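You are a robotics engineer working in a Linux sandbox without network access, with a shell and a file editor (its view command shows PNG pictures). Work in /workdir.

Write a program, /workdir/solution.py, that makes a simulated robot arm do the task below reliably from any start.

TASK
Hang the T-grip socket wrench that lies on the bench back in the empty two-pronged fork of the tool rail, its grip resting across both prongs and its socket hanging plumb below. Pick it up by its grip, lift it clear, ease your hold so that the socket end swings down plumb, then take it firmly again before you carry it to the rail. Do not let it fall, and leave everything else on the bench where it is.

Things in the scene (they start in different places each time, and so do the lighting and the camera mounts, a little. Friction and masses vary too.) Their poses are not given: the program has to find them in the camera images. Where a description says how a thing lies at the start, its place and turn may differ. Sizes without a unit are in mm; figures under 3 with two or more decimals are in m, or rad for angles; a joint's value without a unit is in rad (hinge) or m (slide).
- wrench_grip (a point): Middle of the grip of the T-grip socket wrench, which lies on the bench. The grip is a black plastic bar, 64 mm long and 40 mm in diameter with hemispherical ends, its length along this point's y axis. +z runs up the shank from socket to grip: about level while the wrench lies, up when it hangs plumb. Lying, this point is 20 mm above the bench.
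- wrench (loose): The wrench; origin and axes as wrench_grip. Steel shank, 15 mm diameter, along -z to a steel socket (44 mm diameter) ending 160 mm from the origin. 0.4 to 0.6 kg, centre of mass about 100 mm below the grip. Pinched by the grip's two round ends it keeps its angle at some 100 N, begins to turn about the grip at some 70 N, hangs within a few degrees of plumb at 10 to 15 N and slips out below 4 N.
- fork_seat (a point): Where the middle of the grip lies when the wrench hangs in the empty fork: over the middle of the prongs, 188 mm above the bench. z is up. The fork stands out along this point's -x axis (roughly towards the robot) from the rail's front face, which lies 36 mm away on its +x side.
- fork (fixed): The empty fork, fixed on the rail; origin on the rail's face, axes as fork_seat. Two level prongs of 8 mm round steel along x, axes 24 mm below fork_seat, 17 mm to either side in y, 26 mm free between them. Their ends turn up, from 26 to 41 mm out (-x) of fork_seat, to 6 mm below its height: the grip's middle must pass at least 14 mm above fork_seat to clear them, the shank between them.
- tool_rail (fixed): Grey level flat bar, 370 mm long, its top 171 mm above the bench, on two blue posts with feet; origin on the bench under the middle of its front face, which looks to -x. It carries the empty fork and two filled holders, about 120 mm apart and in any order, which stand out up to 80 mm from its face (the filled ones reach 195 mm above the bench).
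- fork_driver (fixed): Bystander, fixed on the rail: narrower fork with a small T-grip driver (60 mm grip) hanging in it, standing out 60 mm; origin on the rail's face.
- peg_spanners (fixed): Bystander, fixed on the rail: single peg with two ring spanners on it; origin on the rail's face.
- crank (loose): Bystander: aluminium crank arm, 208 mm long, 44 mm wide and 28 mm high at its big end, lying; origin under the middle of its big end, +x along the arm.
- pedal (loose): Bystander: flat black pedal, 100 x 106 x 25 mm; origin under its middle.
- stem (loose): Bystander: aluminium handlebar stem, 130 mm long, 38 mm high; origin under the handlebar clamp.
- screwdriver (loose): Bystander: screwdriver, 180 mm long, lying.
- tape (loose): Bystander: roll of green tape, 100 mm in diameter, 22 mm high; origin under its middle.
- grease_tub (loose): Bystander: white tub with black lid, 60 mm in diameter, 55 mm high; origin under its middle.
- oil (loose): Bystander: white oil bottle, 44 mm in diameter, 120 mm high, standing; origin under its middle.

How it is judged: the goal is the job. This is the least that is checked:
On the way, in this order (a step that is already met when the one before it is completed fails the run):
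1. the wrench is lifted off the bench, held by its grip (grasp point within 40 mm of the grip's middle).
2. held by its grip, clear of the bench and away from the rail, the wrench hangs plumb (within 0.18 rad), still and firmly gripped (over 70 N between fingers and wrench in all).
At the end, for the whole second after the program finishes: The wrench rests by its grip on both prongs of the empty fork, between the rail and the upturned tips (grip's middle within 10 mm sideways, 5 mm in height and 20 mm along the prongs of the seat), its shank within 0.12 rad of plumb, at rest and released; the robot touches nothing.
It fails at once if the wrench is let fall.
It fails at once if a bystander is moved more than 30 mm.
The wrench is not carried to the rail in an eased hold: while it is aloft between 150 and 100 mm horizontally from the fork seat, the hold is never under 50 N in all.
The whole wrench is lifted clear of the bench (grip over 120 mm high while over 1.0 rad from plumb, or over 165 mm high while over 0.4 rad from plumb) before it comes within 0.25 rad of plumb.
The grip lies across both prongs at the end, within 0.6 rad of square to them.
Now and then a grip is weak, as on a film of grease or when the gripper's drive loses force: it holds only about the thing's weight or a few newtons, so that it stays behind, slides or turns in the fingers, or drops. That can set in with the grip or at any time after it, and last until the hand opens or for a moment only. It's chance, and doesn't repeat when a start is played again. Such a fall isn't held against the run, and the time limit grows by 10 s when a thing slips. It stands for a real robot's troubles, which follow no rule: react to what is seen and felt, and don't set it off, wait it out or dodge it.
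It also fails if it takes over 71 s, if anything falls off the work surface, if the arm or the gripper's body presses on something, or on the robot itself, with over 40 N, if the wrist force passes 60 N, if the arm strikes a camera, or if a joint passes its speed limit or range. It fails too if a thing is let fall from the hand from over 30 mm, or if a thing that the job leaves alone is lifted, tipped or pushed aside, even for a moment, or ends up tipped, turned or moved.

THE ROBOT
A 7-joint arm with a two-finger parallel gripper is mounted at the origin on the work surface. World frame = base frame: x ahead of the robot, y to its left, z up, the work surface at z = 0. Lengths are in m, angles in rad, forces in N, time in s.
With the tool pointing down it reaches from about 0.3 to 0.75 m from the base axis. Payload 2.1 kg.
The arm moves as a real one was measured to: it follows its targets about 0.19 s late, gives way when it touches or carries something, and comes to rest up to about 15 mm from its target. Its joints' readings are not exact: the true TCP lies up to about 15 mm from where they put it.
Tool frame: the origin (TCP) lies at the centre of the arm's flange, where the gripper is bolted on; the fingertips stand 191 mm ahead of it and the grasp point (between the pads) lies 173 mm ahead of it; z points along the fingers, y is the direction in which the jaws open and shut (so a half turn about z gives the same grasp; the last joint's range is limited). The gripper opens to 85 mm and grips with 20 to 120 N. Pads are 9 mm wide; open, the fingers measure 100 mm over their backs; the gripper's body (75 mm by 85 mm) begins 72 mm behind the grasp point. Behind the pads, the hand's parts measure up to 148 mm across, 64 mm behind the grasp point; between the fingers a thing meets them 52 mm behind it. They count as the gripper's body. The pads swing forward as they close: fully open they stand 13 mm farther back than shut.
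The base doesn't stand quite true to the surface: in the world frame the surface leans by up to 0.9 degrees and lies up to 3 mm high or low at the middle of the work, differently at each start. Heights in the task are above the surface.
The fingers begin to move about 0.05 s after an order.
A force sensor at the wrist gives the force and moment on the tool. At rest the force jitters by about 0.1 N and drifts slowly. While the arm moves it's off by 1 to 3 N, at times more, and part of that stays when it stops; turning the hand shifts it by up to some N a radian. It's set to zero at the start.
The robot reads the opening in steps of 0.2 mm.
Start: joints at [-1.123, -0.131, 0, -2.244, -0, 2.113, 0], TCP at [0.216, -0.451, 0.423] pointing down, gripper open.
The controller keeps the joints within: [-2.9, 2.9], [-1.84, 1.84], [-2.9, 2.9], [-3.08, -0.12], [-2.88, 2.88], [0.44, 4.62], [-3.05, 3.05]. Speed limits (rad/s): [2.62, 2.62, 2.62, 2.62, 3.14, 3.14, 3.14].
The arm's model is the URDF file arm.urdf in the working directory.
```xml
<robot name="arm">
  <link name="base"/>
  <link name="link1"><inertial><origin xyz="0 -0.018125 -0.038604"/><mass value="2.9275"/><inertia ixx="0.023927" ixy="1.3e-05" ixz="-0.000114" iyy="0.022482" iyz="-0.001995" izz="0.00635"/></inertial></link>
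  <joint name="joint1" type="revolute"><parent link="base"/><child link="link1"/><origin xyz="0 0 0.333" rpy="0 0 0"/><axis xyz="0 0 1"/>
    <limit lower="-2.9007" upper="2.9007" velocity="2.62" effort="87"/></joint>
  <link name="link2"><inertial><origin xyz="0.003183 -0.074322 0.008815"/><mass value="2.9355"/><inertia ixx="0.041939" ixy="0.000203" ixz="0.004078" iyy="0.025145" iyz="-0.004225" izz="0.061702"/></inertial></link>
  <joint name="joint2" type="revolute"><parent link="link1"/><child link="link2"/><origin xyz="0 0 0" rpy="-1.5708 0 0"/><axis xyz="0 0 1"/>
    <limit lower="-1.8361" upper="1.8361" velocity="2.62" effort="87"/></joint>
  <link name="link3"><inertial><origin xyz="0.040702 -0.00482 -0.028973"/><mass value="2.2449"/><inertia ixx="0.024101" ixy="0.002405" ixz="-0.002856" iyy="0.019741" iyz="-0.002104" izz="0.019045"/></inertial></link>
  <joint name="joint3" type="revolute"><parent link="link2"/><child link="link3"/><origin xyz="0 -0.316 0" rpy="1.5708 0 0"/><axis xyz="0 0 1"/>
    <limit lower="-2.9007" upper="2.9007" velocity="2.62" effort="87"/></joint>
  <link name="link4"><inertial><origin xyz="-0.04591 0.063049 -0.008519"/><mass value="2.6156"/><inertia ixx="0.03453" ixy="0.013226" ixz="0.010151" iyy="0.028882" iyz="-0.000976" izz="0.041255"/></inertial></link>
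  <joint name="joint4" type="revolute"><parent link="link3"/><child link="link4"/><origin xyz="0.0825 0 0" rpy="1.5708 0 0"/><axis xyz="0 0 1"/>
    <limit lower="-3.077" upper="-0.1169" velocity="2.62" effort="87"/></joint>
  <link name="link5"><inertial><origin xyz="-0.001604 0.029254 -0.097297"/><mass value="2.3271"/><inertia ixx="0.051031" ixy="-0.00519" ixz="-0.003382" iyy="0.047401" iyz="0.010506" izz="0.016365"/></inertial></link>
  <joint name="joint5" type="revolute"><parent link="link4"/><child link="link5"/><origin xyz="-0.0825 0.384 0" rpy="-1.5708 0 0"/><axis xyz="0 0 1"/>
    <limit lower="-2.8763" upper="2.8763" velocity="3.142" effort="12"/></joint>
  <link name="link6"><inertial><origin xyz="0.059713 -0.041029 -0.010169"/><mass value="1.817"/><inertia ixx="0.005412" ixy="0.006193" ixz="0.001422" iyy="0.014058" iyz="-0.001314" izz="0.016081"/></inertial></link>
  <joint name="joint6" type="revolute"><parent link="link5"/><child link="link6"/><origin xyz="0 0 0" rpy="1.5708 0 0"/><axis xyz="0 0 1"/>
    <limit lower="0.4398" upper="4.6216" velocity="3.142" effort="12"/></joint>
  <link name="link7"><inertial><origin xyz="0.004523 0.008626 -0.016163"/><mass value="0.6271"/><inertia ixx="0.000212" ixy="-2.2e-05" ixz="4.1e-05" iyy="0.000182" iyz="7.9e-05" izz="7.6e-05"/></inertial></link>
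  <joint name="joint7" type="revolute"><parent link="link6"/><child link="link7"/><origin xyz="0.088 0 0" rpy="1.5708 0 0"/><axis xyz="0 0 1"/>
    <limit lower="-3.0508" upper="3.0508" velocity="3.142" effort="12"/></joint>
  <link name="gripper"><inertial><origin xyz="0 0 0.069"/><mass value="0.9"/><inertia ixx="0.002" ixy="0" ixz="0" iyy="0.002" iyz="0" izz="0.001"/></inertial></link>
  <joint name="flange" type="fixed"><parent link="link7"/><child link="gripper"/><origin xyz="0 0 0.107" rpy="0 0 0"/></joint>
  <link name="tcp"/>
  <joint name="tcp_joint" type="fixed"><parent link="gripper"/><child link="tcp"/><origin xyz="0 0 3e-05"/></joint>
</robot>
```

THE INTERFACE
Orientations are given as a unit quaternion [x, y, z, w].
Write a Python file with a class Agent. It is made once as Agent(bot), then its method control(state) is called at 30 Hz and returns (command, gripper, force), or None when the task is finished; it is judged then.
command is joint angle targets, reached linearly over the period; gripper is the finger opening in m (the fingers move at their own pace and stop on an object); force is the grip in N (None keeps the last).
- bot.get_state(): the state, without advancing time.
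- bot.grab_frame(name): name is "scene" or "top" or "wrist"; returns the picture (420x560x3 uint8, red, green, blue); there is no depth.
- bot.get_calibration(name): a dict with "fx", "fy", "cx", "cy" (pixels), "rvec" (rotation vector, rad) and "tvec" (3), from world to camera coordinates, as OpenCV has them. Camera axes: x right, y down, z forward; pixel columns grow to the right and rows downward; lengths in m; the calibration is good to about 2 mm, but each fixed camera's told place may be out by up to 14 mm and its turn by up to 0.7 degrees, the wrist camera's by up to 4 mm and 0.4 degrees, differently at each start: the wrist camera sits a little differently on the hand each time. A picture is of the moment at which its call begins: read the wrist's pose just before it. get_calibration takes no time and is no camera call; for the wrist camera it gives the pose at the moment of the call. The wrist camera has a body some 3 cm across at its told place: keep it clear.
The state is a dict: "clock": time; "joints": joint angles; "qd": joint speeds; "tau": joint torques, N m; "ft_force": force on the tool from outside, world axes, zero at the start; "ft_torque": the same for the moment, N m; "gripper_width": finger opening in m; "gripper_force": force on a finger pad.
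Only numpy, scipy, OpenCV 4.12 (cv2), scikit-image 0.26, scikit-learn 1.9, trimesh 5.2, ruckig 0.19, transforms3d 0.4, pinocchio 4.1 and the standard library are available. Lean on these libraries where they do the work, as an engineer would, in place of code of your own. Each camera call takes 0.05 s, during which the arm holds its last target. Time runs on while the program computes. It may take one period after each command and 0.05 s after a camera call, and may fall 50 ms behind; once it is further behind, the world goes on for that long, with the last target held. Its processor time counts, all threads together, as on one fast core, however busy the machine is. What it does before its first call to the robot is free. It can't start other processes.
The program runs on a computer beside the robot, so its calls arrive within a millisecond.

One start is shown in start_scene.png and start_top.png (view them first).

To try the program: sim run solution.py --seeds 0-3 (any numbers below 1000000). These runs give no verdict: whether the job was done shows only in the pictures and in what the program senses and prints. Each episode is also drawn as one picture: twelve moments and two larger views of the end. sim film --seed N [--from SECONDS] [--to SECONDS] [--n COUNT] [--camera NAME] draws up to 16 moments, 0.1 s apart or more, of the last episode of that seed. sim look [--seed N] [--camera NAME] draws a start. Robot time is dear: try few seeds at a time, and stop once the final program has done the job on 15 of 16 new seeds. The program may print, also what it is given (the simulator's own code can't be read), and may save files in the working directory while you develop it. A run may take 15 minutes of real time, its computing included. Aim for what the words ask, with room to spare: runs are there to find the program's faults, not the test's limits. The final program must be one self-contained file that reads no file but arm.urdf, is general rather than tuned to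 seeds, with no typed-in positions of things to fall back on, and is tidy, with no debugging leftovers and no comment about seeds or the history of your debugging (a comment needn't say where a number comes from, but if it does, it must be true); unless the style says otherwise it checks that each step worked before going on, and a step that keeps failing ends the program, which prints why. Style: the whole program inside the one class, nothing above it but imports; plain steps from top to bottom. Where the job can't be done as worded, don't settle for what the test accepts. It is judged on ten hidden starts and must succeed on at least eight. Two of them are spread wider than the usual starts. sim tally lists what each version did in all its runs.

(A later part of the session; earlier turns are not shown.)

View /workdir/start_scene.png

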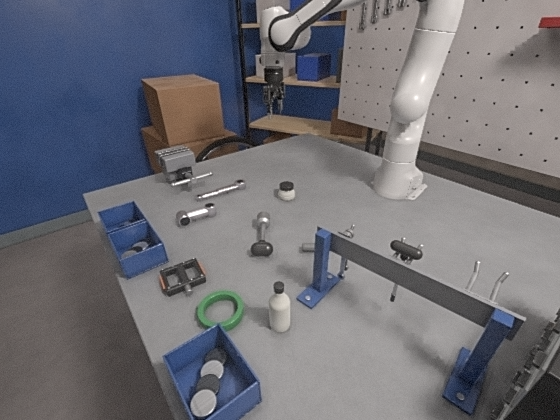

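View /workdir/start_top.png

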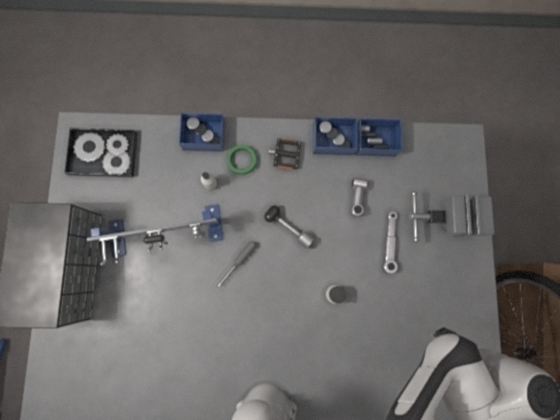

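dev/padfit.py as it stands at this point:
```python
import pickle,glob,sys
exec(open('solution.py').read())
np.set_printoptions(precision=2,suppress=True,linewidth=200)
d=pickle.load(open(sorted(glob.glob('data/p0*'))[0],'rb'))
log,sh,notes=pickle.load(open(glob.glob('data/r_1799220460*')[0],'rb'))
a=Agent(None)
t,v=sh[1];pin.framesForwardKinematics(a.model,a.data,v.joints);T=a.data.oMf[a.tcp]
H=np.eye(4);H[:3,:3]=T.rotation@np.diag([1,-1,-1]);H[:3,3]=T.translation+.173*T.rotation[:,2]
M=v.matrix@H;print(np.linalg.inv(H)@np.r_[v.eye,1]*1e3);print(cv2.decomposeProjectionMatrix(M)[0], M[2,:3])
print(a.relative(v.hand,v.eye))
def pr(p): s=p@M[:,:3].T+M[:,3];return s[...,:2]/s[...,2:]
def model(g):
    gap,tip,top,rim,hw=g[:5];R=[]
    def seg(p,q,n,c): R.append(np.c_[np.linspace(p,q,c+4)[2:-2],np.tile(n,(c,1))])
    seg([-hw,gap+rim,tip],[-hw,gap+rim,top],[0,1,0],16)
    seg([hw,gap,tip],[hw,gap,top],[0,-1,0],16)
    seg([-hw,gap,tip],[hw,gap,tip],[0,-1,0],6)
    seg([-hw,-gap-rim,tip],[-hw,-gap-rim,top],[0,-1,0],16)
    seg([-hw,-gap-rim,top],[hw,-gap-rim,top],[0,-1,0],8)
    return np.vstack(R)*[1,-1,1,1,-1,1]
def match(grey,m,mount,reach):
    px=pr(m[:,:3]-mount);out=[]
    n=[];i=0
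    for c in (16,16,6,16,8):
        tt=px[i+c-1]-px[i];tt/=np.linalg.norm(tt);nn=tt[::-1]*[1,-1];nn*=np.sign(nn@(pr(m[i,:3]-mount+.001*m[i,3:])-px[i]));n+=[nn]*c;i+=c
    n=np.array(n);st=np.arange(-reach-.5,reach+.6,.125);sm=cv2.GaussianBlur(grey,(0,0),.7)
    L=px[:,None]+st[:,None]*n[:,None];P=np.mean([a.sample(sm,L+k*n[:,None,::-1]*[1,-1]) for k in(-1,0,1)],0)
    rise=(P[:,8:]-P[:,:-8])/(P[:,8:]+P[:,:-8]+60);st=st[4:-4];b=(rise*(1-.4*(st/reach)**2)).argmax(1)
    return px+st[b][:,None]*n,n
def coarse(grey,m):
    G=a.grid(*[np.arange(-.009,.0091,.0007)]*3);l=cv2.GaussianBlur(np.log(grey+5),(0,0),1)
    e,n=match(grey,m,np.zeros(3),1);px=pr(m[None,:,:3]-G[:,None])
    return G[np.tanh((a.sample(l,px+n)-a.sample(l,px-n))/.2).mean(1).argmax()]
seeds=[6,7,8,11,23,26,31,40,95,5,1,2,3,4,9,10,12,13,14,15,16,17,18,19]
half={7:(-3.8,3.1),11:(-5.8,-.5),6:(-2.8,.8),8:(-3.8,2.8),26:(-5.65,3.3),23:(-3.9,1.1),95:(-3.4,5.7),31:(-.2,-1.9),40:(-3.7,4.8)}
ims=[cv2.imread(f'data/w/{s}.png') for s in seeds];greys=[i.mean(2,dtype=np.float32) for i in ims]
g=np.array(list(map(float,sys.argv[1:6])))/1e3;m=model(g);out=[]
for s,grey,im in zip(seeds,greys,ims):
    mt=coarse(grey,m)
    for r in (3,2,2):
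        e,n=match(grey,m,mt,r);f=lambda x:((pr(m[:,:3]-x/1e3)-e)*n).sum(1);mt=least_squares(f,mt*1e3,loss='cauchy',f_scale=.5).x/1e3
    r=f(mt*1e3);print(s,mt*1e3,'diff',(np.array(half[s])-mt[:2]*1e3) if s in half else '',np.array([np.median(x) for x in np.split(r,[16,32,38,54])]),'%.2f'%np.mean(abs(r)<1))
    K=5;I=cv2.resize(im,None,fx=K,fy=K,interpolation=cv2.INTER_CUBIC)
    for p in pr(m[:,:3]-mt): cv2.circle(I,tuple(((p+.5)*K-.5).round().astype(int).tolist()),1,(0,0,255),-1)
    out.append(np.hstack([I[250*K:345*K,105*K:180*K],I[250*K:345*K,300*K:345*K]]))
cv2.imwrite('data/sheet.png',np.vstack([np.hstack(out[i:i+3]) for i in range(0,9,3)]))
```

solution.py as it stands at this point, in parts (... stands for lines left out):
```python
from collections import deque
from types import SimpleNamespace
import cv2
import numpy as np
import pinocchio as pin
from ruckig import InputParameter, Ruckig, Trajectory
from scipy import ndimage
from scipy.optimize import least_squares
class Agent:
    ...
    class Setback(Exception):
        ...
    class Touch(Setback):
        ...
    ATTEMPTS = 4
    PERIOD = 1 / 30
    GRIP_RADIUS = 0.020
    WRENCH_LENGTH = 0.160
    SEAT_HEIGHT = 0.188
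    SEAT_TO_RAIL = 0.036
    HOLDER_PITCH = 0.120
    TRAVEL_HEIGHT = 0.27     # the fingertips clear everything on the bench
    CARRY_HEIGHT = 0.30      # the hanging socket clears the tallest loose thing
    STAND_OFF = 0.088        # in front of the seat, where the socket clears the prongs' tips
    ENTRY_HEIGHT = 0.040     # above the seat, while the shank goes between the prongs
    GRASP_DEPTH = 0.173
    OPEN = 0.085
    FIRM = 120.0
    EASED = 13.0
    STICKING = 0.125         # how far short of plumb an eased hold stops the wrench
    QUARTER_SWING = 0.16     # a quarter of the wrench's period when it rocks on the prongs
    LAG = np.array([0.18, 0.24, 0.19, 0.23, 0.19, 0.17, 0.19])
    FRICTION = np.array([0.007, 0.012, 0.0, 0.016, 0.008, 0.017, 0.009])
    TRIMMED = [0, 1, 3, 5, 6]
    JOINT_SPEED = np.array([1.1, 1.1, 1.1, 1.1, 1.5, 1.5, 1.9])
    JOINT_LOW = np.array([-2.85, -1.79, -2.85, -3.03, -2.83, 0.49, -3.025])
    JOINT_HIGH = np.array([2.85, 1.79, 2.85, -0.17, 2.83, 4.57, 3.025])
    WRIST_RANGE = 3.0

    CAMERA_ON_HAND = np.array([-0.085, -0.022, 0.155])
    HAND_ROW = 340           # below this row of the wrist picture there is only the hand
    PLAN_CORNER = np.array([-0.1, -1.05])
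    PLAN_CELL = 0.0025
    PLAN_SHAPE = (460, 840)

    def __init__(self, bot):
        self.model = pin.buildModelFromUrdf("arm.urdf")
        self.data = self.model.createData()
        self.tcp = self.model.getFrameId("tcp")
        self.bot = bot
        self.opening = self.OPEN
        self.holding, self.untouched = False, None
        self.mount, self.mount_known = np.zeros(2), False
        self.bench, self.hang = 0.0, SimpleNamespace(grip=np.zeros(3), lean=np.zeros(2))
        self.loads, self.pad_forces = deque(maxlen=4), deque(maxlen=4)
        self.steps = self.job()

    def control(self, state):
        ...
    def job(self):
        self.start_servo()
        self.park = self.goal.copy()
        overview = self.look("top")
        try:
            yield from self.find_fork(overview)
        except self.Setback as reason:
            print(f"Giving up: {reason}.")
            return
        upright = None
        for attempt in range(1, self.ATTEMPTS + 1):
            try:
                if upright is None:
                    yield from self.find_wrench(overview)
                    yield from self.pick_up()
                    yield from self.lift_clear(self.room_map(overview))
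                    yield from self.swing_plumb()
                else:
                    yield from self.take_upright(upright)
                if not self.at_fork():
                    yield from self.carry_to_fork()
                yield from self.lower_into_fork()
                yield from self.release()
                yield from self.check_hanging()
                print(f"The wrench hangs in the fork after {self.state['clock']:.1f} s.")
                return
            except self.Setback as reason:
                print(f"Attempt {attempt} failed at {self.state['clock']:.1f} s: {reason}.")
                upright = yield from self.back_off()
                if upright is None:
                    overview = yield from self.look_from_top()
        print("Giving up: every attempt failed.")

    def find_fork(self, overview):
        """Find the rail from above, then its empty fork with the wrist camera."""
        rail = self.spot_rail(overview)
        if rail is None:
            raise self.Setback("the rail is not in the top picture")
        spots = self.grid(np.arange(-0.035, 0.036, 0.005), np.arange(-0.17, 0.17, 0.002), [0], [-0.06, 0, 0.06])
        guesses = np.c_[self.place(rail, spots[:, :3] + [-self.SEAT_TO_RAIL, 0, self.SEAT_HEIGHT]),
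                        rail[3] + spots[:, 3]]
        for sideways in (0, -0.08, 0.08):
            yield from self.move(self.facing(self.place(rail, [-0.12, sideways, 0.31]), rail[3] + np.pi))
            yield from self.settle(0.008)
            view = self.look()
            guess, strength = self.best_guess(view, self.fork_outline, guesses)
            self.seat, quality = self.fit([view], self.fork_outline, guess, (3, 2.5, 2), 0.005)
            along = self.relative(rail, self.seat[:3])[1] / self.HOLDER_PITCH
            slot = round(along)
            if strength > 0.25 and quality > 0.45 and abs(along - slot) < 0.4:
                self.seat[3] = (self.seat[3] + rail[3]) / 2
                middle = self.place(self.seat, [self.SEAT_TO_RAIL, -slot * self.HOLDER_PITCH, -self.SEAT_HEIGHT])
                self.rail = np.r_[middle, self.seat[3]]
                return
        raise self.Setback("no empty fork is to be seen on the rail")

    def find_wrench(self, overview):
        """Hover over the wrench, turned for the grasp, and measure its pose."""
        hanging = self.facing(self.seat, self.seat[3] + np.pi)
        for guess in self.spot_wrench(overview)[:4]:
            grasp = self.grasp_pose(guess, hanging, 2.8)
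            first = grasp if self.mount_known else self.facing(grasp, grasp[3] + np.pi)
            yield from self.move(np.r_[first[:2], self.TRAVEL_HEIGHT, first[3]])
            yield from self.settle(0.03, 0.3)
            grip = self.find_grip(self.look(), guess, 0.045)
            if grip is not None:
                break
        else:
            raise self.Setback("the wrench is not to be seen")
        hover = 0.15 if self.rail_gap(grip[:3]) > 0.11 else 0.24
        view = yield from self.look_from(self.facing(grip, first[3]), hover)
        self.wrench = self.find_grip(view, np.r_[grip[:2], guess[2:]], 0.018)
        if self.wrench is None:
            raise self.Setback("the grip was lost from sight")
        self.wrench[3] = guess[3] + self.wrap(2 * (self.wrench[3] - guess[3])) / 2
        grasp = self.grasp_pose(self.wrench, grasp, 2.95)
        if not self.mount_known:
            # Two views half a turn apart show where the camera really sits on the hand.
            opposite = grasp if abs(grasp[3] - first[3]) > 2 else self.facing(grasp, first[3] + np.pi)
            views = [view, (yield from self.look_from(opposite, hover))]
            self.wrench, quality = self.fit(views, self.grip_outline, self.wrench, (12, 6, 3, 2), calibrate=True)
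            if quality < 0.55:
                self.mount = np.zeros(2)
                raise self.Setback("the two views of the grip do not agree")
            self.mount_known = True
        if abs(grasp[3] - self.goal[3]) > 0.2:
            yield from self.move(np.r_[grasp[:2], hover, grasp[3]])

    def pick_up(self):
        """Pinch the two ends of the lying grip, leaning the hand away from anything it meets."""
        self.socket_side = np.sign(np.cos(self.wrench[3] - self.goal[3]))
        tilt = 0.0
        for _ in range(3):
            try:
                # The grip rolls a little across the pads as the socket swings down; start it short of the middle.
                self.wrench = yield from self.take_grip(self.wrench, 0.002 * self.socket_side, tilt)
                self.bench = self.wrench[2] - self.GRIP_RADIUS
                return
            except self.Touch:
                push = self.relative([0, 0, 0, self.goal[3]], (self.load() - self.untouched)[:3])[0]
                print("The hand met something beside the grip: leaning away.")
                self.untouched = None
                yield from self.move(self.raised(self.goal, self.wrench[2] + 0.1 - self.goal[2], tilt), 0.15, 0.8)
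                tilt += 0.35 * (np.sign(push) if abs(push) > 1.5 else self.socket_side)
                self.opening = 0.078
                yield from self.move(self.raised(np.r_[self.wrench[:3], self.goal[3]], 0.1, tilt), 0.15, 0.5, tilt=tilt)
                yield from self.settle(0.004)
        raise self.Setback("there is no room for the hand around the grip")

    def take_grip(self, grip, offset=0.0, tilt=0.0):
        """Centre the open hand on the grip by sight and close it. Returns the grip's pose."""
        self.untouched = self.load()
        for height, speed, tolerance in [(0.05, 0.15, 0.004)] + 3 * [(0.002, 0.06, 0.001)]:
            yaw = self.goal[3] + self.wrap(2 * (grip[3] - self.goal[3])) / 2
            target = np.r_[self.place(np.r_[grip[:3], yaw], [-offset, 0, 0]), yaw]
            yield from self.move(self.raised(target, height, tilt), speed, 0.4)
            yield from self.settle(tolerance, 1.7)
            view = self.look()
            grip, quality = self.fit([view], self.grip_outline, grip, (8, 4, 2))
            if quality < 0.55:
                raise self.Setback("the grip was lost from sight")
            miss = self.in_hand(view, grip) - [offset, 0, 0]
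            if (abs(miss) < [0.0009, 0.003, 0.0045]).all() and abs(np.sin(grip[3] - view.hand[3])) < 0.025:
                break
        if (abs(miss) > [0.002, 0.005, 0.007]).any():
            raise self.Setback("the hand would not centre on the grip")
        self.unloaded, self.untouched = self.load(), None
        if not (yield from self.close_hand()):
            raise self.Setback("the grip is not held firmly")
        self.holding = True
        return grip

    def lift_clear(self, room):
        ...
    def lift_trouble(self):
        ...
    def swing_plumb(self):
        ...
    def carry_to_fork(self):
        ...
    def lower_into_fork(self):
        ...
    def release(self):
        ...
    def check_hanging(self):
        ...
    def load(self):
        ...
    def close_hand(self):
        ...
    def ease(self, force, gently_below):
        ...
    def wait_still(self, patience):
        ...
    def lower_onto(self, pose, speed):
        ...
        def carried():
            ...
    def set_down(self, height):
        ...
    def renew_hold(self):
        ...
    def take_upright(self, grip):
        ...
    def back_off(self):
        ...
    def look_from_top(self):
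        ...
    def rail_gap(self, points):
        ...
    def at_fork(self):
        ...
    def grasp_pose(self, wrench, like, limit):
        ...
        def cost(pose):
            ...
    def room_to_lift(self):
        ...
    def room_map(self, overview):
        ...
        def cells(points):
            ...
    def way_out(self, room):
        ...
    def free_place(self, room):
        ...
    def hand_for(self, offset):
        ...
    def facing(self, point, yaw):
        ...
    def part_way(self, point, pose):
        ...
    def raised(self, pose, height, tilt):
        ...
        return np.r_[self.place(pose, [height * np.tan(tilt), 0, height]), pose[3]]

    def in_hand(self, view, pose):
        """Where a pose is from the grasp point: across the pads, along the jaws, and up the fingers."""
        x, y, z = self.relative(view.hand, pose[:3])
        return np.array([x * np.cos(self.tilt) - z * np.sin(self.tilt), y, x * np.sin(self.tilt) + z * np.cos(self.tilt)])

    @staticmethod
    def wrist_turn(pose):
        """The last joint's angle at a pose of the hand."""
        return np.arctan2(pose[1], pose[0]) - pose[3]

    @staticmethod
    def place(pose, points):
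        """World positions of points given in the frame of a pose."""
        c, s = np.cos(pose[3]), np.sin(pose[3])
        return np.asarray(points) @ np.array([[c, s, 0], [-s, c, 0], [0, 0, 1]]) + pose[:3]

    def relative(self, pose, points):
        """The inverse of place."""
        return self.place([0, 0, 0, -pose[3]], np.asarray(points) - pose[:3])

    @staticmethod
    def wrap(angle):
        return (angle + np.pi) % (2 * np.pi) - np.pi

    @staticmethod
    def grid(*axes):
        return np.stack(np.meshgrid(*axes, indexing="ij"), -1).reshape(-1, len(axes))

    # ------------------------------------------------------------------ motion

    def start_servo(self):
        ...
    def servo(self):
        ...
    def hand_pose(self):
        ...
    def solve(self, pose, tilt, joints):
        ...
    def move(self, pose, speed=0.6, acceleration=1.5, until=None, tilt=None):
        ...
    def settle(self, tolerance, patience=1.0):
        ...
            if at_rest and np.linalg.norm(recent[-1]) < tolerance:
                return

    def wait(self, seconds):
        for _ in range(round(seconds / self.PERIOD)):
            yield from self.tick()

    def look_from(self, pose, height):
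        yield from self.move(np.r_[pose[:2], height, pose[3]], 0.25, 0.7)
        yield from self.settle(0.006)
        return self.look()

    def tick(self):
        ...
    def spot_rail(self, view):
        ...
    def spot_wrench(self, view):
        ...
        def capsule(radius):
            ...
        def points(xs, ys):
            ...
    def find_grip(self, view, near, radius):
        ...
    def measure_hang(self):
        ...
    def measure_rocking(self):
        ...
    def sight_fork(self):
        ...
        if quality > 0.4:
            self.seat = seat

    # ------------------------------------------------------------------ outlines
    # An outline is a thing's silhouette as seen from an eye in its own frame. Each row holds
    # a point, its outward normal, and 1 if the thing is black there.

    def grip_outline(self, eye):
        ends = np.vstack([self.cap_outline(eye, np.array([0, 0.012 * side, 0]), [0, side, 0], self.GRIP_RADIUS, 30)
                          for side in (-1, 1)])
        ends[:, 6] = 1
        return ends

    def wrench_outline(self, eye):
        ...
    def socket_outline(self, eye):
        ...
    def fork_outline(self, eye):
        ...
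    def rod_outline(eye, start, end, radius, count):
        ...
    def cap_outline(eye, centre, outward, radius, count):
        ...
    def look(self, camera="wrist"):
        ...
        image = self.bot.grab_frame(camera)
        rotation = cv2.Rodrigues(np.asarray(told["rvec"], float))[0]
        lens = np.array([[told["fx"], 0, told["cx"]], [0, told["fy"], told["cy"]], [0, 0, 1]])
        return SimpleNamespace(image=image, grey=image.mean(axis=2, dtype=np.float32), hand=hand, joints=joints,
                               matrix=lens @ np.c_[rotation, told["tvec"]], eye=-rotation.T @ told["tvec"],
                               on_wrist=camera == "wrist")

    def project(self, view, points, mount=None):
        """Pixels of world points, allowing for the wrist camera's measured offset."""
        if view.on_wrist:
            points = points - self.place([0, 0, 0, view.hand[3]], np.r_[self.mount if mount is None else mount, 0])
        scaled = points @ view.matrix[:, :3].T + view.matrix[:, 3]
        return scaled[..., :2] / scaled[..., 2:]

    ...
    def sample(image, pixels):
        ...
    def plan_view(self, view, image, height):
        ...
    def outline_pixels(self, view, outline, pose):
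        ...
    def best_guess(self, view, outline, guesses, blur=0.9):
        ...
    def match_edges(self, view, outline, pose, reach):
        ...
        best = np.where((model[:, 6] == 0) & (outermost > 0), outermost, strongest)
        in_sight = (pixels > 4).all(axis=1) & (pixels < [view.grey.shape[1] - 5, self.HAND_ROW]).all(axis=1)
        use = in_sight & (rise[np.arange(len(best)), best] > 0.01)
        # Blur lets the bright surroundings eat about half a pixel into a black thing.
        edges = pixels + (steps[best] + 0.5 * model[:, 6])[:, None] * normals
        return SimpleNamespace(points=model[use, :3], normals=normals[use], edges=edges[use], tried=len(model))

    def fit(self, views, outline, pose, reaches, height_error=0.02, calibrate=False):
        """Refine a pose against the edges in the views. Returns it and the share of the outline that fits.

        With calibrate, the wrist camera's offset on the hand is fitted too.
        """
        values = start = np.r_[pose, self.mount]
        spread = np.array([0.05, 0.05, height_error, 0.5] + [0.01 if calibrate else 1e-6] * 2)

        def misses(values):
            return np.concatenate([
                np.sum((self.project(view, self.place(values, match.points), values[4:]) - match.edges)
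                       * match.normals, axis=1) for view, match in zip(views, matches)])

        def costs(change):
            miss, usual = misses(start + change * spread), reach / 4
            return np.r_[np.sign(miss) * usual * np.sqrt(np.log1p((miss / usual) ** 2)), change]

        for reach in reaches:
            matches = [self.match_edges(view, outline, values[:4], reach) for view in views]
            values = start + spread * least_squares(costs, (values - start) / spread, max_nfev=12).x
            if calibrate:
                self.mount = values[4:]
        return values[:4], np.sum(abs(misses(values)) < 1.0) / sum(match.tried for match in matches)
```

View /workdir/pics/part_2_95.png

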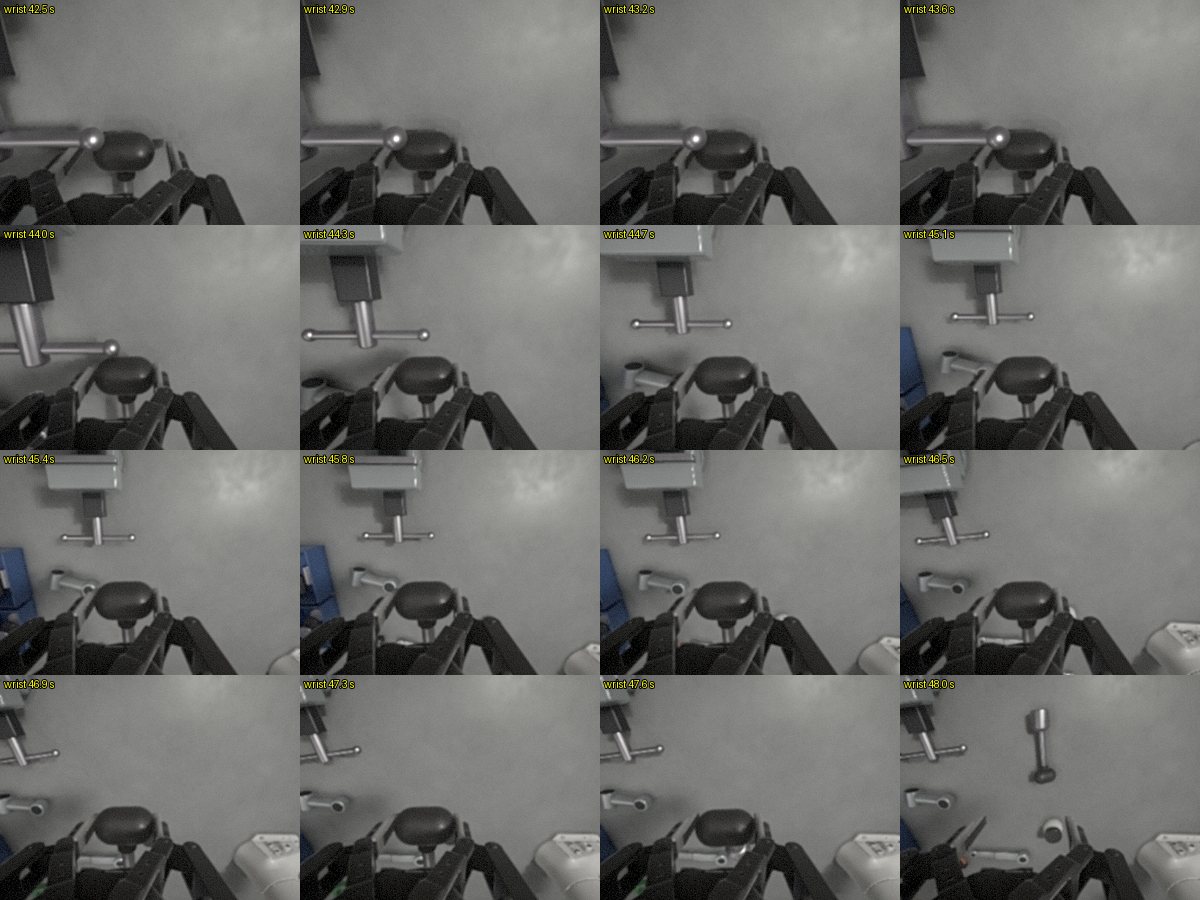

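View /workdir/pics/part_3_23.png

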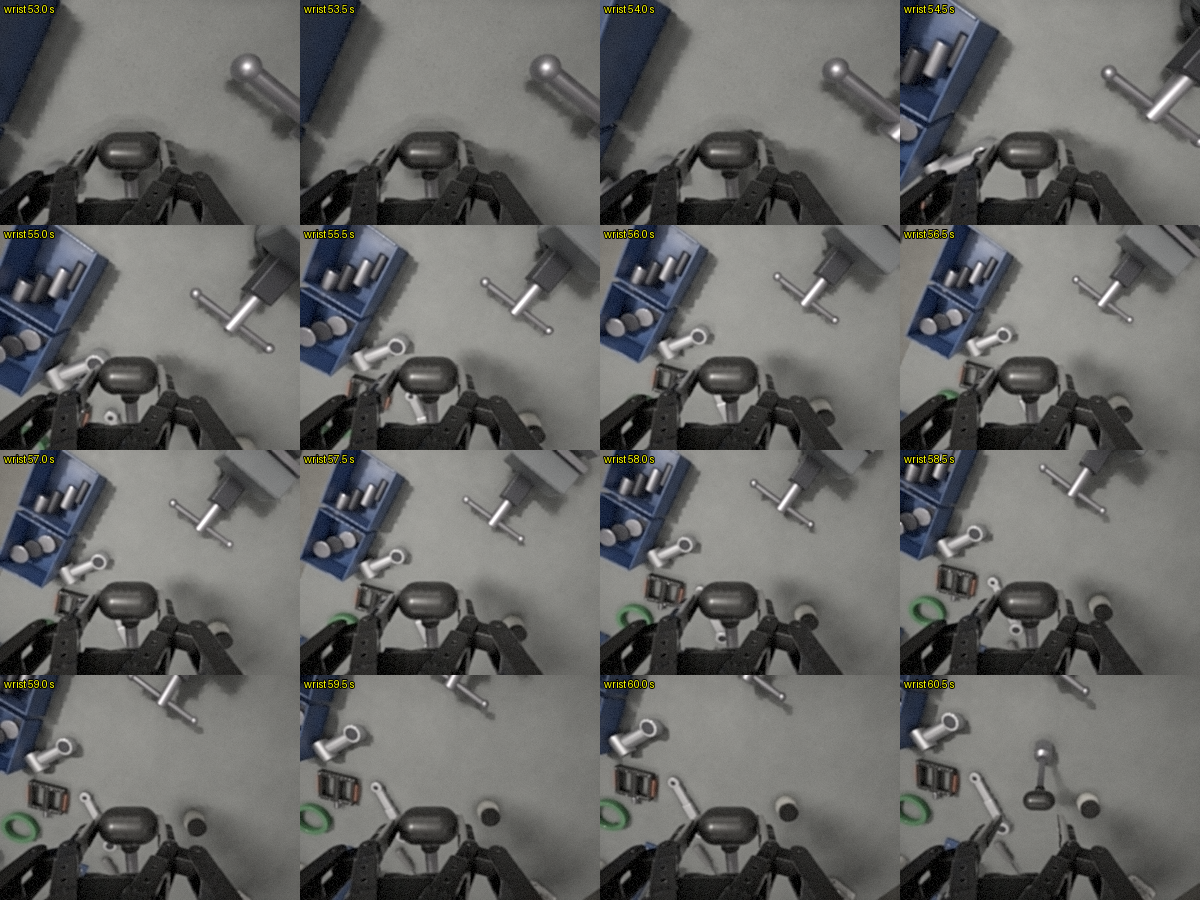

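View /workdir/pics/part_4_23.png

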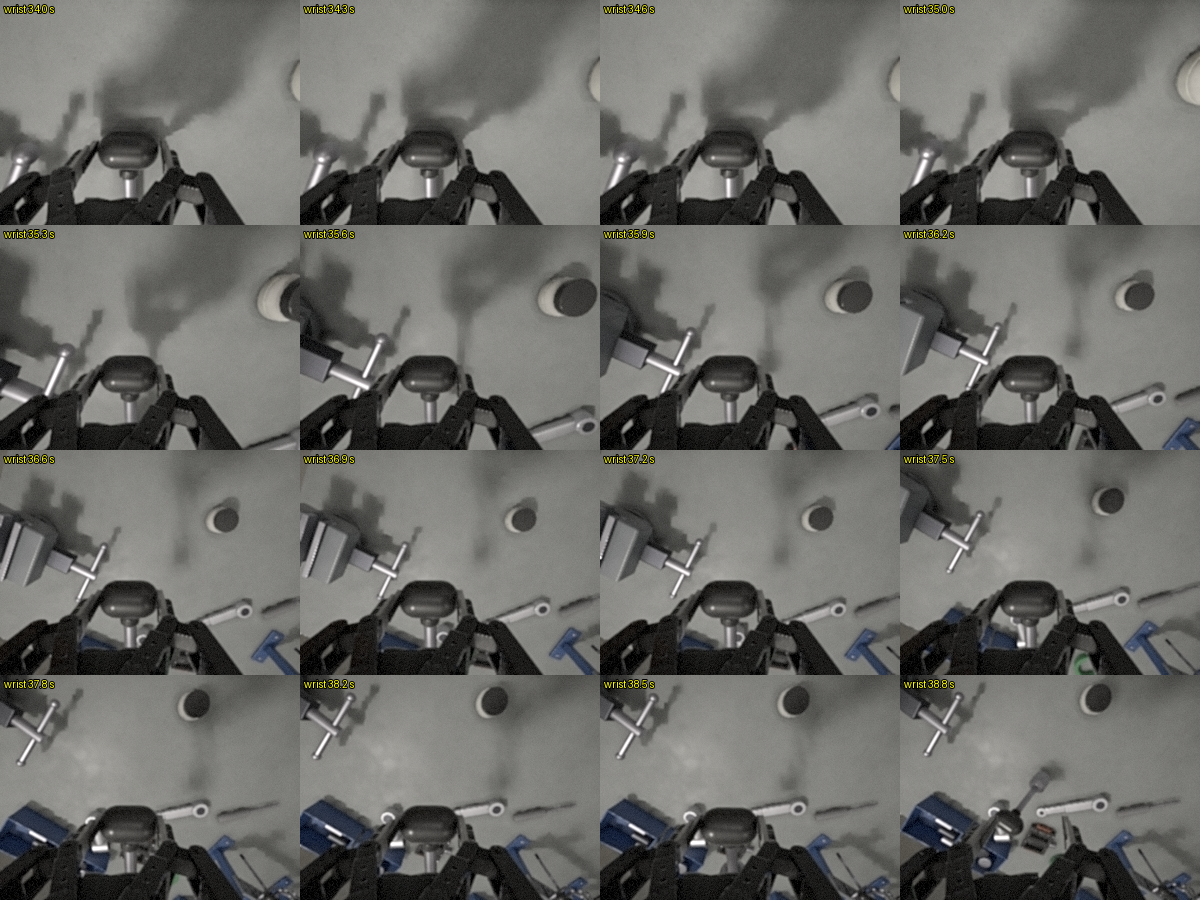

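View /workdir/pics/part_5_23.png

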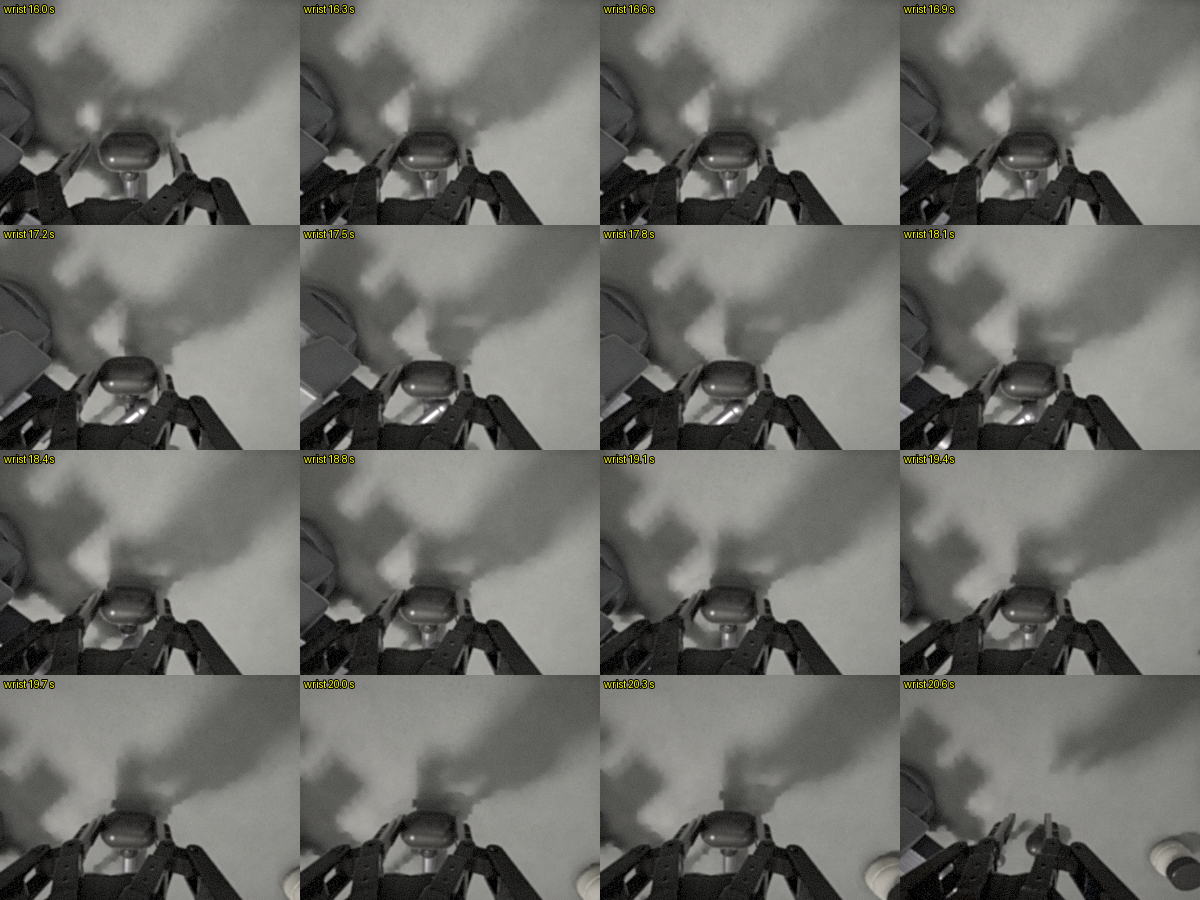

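```bash
cd /workdir && sed -i 's/    seg(\[-hw,-gap-rim,top\],\[hw,-gap-rim,top\],\[0,-1,0\],8)/    seg([-hw,-gap-rim,top],[hw,-gap-rim,top],[0,-1,0],8)/' dev/padfit.py && python dev/padfit.py 44 -4 38 1 4.1; python dev/padfit.py 44 -3 39 0.8 4.2 | head -14
```

```text
[ -84.57   21.4   154.67 1000.  ]
[[314.15   0.   277.48]
 [  0.   314.15 207.74]
 [  0.     0.     1.  ]] [ 0.3  -0.   -0.95]
[-0.08  0.02  0.16]
6 [-2.6   0.28 -1.58] diff [-0.2   0.52] [ 0.12  0.38 -0.17  0.12 -0.89] 0.95
7 [-2.56  2.66  0.74] diff [-1.24  0.44] [ 0.14  0.24 -0.17  0.11 -0.32] 0.98
8 [-3.03  2.97  0.88] diff [-0.77 -0.17] [ 0.26  0.36 -0.17  0.12 -0.58] 0.98
11 [-5.52  0.37  3.25] diff [-0.28 -0.87] [ 0.26  0.36 -0.23  0.13 -0.35] 0.98
23 [-2.87  1.27 -1.32] diff [-1.03 -0.17] [ 0.22  0.4  -0.2   0.14 -0.9 ] 0.97
26 [-5.36  2.47 -0.05] diff [-0.29  0.83] [ 0.28  0.59 -0.27  0.22 -0.67] 1.00
31 [-0.03 -1.3   1.64] diff [-0.17 -0.6 ] [ 0.23  0.39 -0.38  0.24 -0.85] 0.97
40 [-3.11  4.31  4.51] diff [-0.59  0.49] [ 0.23  0.27 -0.17  0.12 -0.5 ] 0.98
95 [-2.86  4.95  1.89] diff [-0.54  0.75] [ 0.32  0.24 -0.09  0.12 -0.47] 0.98
5 [0.62 0.73 3.79] diff  [ 0.15  0.29 -0.3   0.14 -1.  ] 0.92
1 [-4.1   4.33  0.74] diff  [ 0.22  0.4  -0.14  0.12 -0.42] 0.98
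2 [-5.08  1.09  2.15] diff  [ 0.13  0.37 -0.27  0.13 -0.54] 1.00
3 [-1.88  1.52 -0.62] diff  [ 0.11  0.26 -0.19  0.13 -0.68] 0.98
4 [-1.75  1.42  4.29] diff  [ 0.15  0.23 -0.31  0.13 -0.51] 0.97
9 [-2.18 -0.01  1.02] diff  [ 0.06  0.13 -0.28  0.15 -0.92] 0.97
10 [-4.75  4.18  3.07] diff  [ 0.12  0.25 -0.25  0.19 -0.37] 1.00
12 [-0.55  1.95 -1.03] diff  [ 0.26  0.37 -0.28  0.24 -0.59] 1.00
13 [-2.09 -0.45  0.24] diff  [ 0.14  0.24 -0.3   0.13 -0.89] 0.97
14 [-3.68  0.66  0.26] diff  [ 0.23  0.39 -0.35  0.13 -0.71] 0.94
15 [-1.2   5.3  -0.88] diff  [ 0.18  0.14 -0.19  0.25 -0.62] 0.95
16 [-4.07  2.24 -0.46] diff  [-0.05 -0.01 -0.31  0.25 -0.58] 0.98
17 [0.39 2.41 0.04] diff  [ 0.12  0.25 -0.28  0.15 -0.94] 0.95
18 [-4.51  1.08 -4.13] diff  [ 0.29  0.33 -2.24  0.12 -0.13] 0.89
19 [-2.7  3.8  2.4] diff  [ 0.13  0.12 -0.11  0.13 -0.19] 1.00
[ -84.57   21.4   154.67 1000.  ]
[[314.15   0.   277.48]
 [  0.   314.15 207.74]
 [  0.     0.     1.  ]] [ 0.3  -0.   -0.95]
[-0.08  0.02  0.16]
6 [-2.3   0.17 -1.21] diff [-0.5   0.63] [ 0.26  0.36 -0.32  0.21 -0.81] 0.97
7 [-2.3   2.54  1.42] diff [-1.5   0.56] [ 0.13  0.18 -0.22  0.17 -0.38] 1.00
8 [-2.78  2.85  1.54] diff [-1.02 -0.05] [ 0.25  0.37 -0.18  0.12 -0.64] 0.98
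11 [-5.22  0.26  3.95] diff [-0.58 -0.76] [ 0.24  0.32 -0.29  0.18 -0.4 ] 0.98
23 [-2.57  1.18 -0.51] diff [-1.33 -0.08] [ 0.15  0.36 -0.17  0.15 -1.05] 0.94
26 [-5.12  2.41  0.76] diff [-0.53  0.89] [ 0.23  0.58 -0.29  0.16 -0.79] 1.00
31 [ 0.25 -1.38  2.47] diff [-0.45 -0.52] [ 0.25  0.38 -0.3   0.16 -0.96] 0.95
40 [-2.83  4.18  5.12] diff [-0.87  0.62] [ 0.24  0.26 -0.16  0.15 -0.48] 0.98
95 [-2.61  4.82  2.59] diff [-0.79  0.88] [ 0.26  0.24 -0.07  0.11 -0.52] 1.00
```

```bash
cd /workdir && cp solution.py dev/sol_halfturn.py && cat > /tmp/e.py <<'E'
exec(open('dev/ed.py').read())
rep("self.mount, self.mount_known = np.zeros(2), False","self.mount = np.zeros(3)")
rep("[-0.085, -0.022, 0.155]","[-0.085, 0.021, 0.155]")
rep("""        try:
            yield from self.find_fork(overview)""","""        try:
            yield from self.calibrate_camera()
            yield from self.find_fork(overview)""")
rep("""    def find_fork(self""",'''    def calibrate_camera(self):
        """Measure where the wrist camera really sits on the hand, from how it sees the open pads."""
        steps = np.arange(-0.009, 0.0091, 0.001)
        for _ in range(3):
            view = self.look()
            guess, _ = self.best_guess(view, self.pad_outline, view.hand + self.grid(steps, steps, steps[::2], [0]))
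            pads, quality = self.fit(view, self.pad_outline, guess, (3, 2, 2), yaw_error=1e-6)
            if quality > 0.8:
                self.mount = -self.relative(view.hand, pads[:3])
                return
            yield from self.move(self.facing(self.goal[:3] + [0.06, 0.1, 0], self.goal[3]))
            yield from self.settle(0.01)
        raise self.Setback("the wrist camera does not show the pads")

    def find_fork(self''')
between("            first = grasp if self.mount_known","    def pick_up","""            yield from self.move(np.r_[grasp[:2], self.TRAVEL_HEIGHT, grasp[3]])
            yield from self.settle(0.03, 0.3)
            grip = self.find_grip(self.look(), guess, 0.045)
            if grip is not None:
                break
        else:
            raise self.Setback("the wrench is not to be seen")
        grip[3] = guess[3] + self.wrap(2 * (grip[3] - guess[3])) / 2
        grasp = self.grasp_pose(grip, grasp, 2.95)
        if abs(grasp[3] - self.goal[3]) > 0.3:
            yield from self.move(np.r_[grasp[:2], self.TRAVEL_HEIGHT, grasp[3]])
        yield from self.move(np.r_[grasp[:2], 0.14, grasp[3]], 0.25, 0.7)
        yield from self.settle(0.01, 0.6)
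        self.wrench = self.find_grip(self.look(), np.r_[grip[:2], guess[2], grip[3]], 0.018)
        if self.wrench is None:
            raise self.Setback("the grip was lost from sight")
        self.wrench[3] = grip[3] + self.wrap(2 * (self.wrench[3] - grip[3])) / 2

""")
between("    def look_from(self","    def tick(","")
s=s.replace("self.fit([view], ","self.fit(view, ")
rep("    def grip_outline(self, eye):",'''    @staticmethod
    def pad_outline(eye):
        """The clearest edges of the open hand's dark pads, as they were measured in wrist pictures."""
        side, face, back, tip, root = 0.0038, 0.0444, 0.0450, -0.005, 0.0415
        edges = [([-side, -back, tip], [-side, -back, root], 16), ([side, -face, root], [side, -face, tip], 16),
                 ([side, -face, tip], [-side, -face, tip], 6), ([-side, back, root], [-side, back, tip], 16),
                 ([side, back, root], [-side, back, root], 8)]
        rows = []
        for start, end, count in edges:
            normal = np.cross(eye - start, np.subtract(end, start))
            outward = np.r_[normal / np.linalg.norm(normal), 1]
            rows.append(np.c_[np.linspace(start, end, count + 4)[2:-2], np.tile(outward, (count, 1))])
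        return np.vstack(rows)

    def grip_outline(self, eye):''')
between("    def project(self","        scaled = ",'''    def project(self, view, points):
        """Pixels of world points, allowing for the wrist camera's measured offset."""
        if view.on_wrist:
            points = points - self.place([0, 0, 0, view.hand[3]], self.mount)
''')
s=s[:s.index("    def fit(self")]+'''    def fit(self, view, outline, start, reaches, height_error=0.02, yaw_error=0.5):
        """Refine a pose against the picture's edges. Returns it and the share of the outline that fits."""
        pose, spread = start, np.array([0.05, 0.05, height_error, yaw_error])

        def misses(pose):
            return np.sum((self.project(view, self.place(pose, match.points)) - match.edges) * match.normals, axis=1)

        def costs(change):
            miss, usual = misses(start + change * spread), reach / 4
            return np.r_[np.sign(miss) * usual * np.sqrt(np.log1p((miss / usual) ** 2)), change]

        for reach in reaches:
            match = self.match_edges(view, outline, pose, reach)
            pose = start + spread * least_squares(costs, (pose - start) / spread, max_nfev=12).x
        return pose, np.sum(abs(misses(pose)) < 1.0) / match.tried
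'''
save()
E
python /tmp/e.py
cat > dev/padfit2.py <<'E'
import pickle,glob,sys,time,os
src=open('solution.py').read()
if len(sys.argv)>1:
    import re; src=re.sub(r"side, face, back, tip, root = .*","side, face, back, tip, root = "+",".join(str(float(x)/1e3) for x in sys.argv[1:6]),src)
exec(src)
np.set_printoptions(precision=2,suppress=True,linewidth=200)
log,sh,notes=pickle.load(open(glob.glob('data/r_1799220460*')[0],'rb'))
a=Agent(None)
t,v=sh[1];pin.framesForwardKinematics(a.model,a.data,v.joints);T=a.data.oMf[a.tcp]
H=np.eye(4);H[:3,:3]=T.rotation@np.diag([1,-1,-1]);H[:3,3]=T.translation+.173*T.rotation[:,2]
half={7:(-3.8,3.1),11:(-5.8,-.5),6:(-2.8,.8),8:(-3.8,2.8),26:(-5.65,3.3),23:(-3.9,1.1),95:(-3.4,5.7),31:(-.2,-1.9),40:(-3.7,4.8)}
R=[];D=[];E=[]
for s in sorted(int(os.path.basename(f)[:-4]) for f in glob.glob('data/w/*.png')):
    im=cv2.imread(f'data/w/{s}.png');view=SimpleNamespace(grey=im.mean(2,dtype=np.float32),hand=np.zeros(4),matrix=v.matrix@H,eye=(np.linalg.inv(H)@np.r_[v.eye,1])[:3],on_wrist=True)
    a.look=lambda:view;a.mount=np.zeros(3);f=a.fit;Q=[]
    def fit(*x,**k): r=Agent.fit(a,*x,**k);Q.append(r);return r
    a.fit=fit;t=time.process_time()
    try: next(a.calibrate_camera())
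    except StopIteration: pass
    except Exception: pass
    t=time.process_time()-t;a.mount=np.zeros(3);p,q=Q[0];m=a.match_edges(view,a.pad_outline,p,2);r=((a.project(view,a.place(p,m.points))-m.edges)*m.normals).sum(1)
    mt=-p[:3]*1e3;R.append(mt)
    if len(r)==62: E.append([np.median(x) for x in np.split(r,[16,32,38,54])])
    if s in half: D.append(np.array(half[s])-mt[:2])
    if s in half or q<.9: print(s,mt,'q%.2f'%q,D[-1] if s in half else '','%.2f s'%t)
print('mean',np.mean(R,0),np.std(R,0),np.min(R,0),np.max(R,0),'diff',np.mean(D,0),np.std(D,0),'res',np.mean(E,0),np.std(E,0),len(E))
E
python dev/padfit2.py
```

```text
1 [-3.29 -3.29 -5.46] q0.55  0.30 s
2 [ 0.48  4.07 -4.53] q0.63  0.10 s
3 [ 3.66  4.43 -7.24] q0.69  0.10 s
4 [ 5.9   5.05 -5.65] q0.60  0.11 s
5 [-9.91  1.52  8.96] q0.61  0.11 s
6 [-11.06  -0.31  10.91] q0.61 [8.26 1.11] 0.12 s
7 [ 2.97  5.63 -6.65] q0.61 [-6.77 -2.53] 0.12 s
8 [-6.73  3.81  7.29] q0.60 [ 2.93 -1.01] 0.10 s
9 [ 3.2   3.13 -6.14] q0.61  0.12 s
10 [ 2.48  7.44 -6.74] q0.65  0.12 s
11 [ 2.42  4.02 -6.84] q0.63 [-8.22 -4.52] 0.13 s
12 [-9.09  1.41 12.39] q0.61  0.12 s
13 [-10.81  -1.08  13.12] q0.61  0.09 s
14 [-7.43  1.44  6.64] q0.68  0.09 s
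15 [-10.53   5.13  12.23] q0.60  0.08 s
16 [ 3.41  5.75 -9.07] q0.66  0.07 s
17 [-8.4   1.93 12.  ] q0.61  0.07 s
18 [  3.19   4.55 -10.52] q0.66  0.08 s
19 [ 4.78  7.07 -8.83] q0.73  0.09 s
23 [ 2.38  4.2  -8.52] q0.60 [-6.28 -3.1 ] 0.10 s
26 [ 2.48  5.92 -9.56] q0.60 [-8.13 -2.62] 0.10 s
31 [-8.35 -2.03 14.47] q0.61 [8.15 0.13] 0.09 s
40 [ 2.63  7.16 -3.45] q0.60 [-6.33 -2.36] 0.11 s
95 [-2.44 -2.61 -5.23] q0.55 [-0.96  8.31] 0.09 s
mean [-2.    3.1  -0.27] [5.9  3.07 8.91] [-11.06  -3.29 -10.52] [ 5.9   7.44 14.47] diff [-1.93 -0.73] [6.41 3.58] res nan nan 0
numpy/_core/fromnumeric.py:3860: RuntimeWarning: Mean of empty slice.
  return _methods._mean(a, axis=axis, dtype=dtype,
numpy/_core/_methods.py:144: RuntimeWarning: invalid value encountered in scalar divide
  ret = ret.dtype.type(ret / rcount)
numpy/_core/_methods.py:222: RuntimeWarning: Degrees of freedom <= 0 for slice
  ret = _var(a, axis=axis, dtype=dtype, out=out, ddof=ddof,
numpy/_core/_methods.py:180: RuntimeWarning: invalid value encountered in divide
  arrmean = um.true_divide(arrmean, div, out=arrmean,
numpy/_core/_methods.py:214: RuntimeWarning: invalid value encountered in scalar divide
  ret = ret.dtype.type(ret / rcount)
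```

```bash
cd /workdir && python - <<'E'
import numpy as np
eye=np.array([-.085,.021,.155]);side, face, back, tip, root = 0.0038, 0.0444, 0.0450, -0.005, 0.0415
for s,e in [([-side, -back, tip], [-side, -back, root]), ([side, -face, root], [side, -face, tip]),([side, -face, tip], [-side, -face, tip]), ([-side, back, root], [-side, back, tip]),([side, back, root], [-side, back, root])]:
    n=np.cross(eye-s,np.subtract(e,s));print((n/np.linalg.norm(n)).round(2))
E
```

```text
[ 0.63  0.78 -0.  ]
[-0.59 -0.81 -0.  ]
[ 0.   -0.93  0.38]
[ 0.28 -0.96  0.  ]
[-0.   -0.98 -0.21]
```

```bash
cd /workdir && sed -i 's/np.cross(eye - start, np.subtract(end, start))/np.cross(np.subtract(end, start), eye - start)/' solution.py && python dev/padfit2.py; python dev/padfit2.py 4.3 44.2 45.3 -5 41.5 | tail -1;  python dev/padfit2.py 4.5 44.2 45.0 -5 40 | tail -1
```

```text
1 [-3.58  4.18  1.78] q0.73  0.58 s
2 [-4.47  0.95  3.19] q0.73  0.11 s
3 [-1.33  1.41  0.6 ] q0.71  0.09 s
4 [-1.24  1.27  5.34] q0.77  0.12 s
5 [1.18 0.56 4.65] q0.74  0.12 s
6 [-2.11  0.13 -0.7 ] q0.89 [-0.69  0.67] 0.09 s
7 [-1.89  2.53  1.91] q0.73 [-1.91  0.57] 0.11 s
8 [-2.54  2.85  2.02] q0.73 [-1.26 -0.05] 0.09 s
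9 [-1.48 -0.14  1.94] q0.73  0.10 s
10 [-4.13  4.08  4.21] q0.74  0.07 s
11 [-5.03  0.28  4.55] q0.71 [-0.77 -0.78] 0.07 s
12 [-0.01  1.81 -0.18] q0.74  0.08 s
13 [-1.45 -0.6   1.14] q0.73  0.10 s
14 [-3.17  0.5   1.52] q0.71  0.09 s
15 [-0.65  5.19 -0.13] q0.73  0.11 s
16 [-3.36  2.15  0.54] q0.73  0.09 s
17 [1.04 2.24 0.49] q0.73  0.13 s
18 [-4.59  0.7  -0.78] q0.76  0.10 s
19 [-2.02  3.67  3.24] q0.74  0.09 s
23 [-2.31  1.14 -0.33] q0.73 [-1.59 -0.04] 0.10 s
26 [-4.88  2.32  1.03] q0.95 [-0.77  0.98] 0.10 s
31 [ 0.45 -1.47  2.83] q0.74 [-0.65 -0.43] 0.09 s
40 [-2.51  4.2   5.54] q0.71 [-1.19  0.6 ] 0.09 s
95 [-2.37  4.82  2.89] q0.71 [-1.03  0.88] 0.12 s
mean [-2.19  1.87  1.97] [1.75 1.76 1.88] [-5.03 -1.47 -0.78] [1.18 5.19 5.54] diff [-1.1   0.27] [0.41 0.58] res [-0.29 -1.29  0.05 -0.01  0.05] [0.2  0.3  0.09 0.03 0.11] 24
mean [-3.11  2.09  2.2 ] [1.71 1.76 1.86] [-5.94 -1.22 -0.56] [0.28 5.43 5.78] diff [-0.19  0.03] [0.35 0.58] res [-0.02 -0.05  0.14 -0.05  0.16] [0.1  0.12 0.1  0.09 0.16] 24
mean [-2.66  1.86  1.16] [1.7  1.75 1.9 ] [-5.47 -1.46 -1.66] [0.71 5.15 4.84] diff [-0.65  0.27] [0.34 0.58] res [-0.03 -0.01 -0.12  0.08 -0.17] [0.1  0.11 0.11 0.11 0.2 ] 24
```

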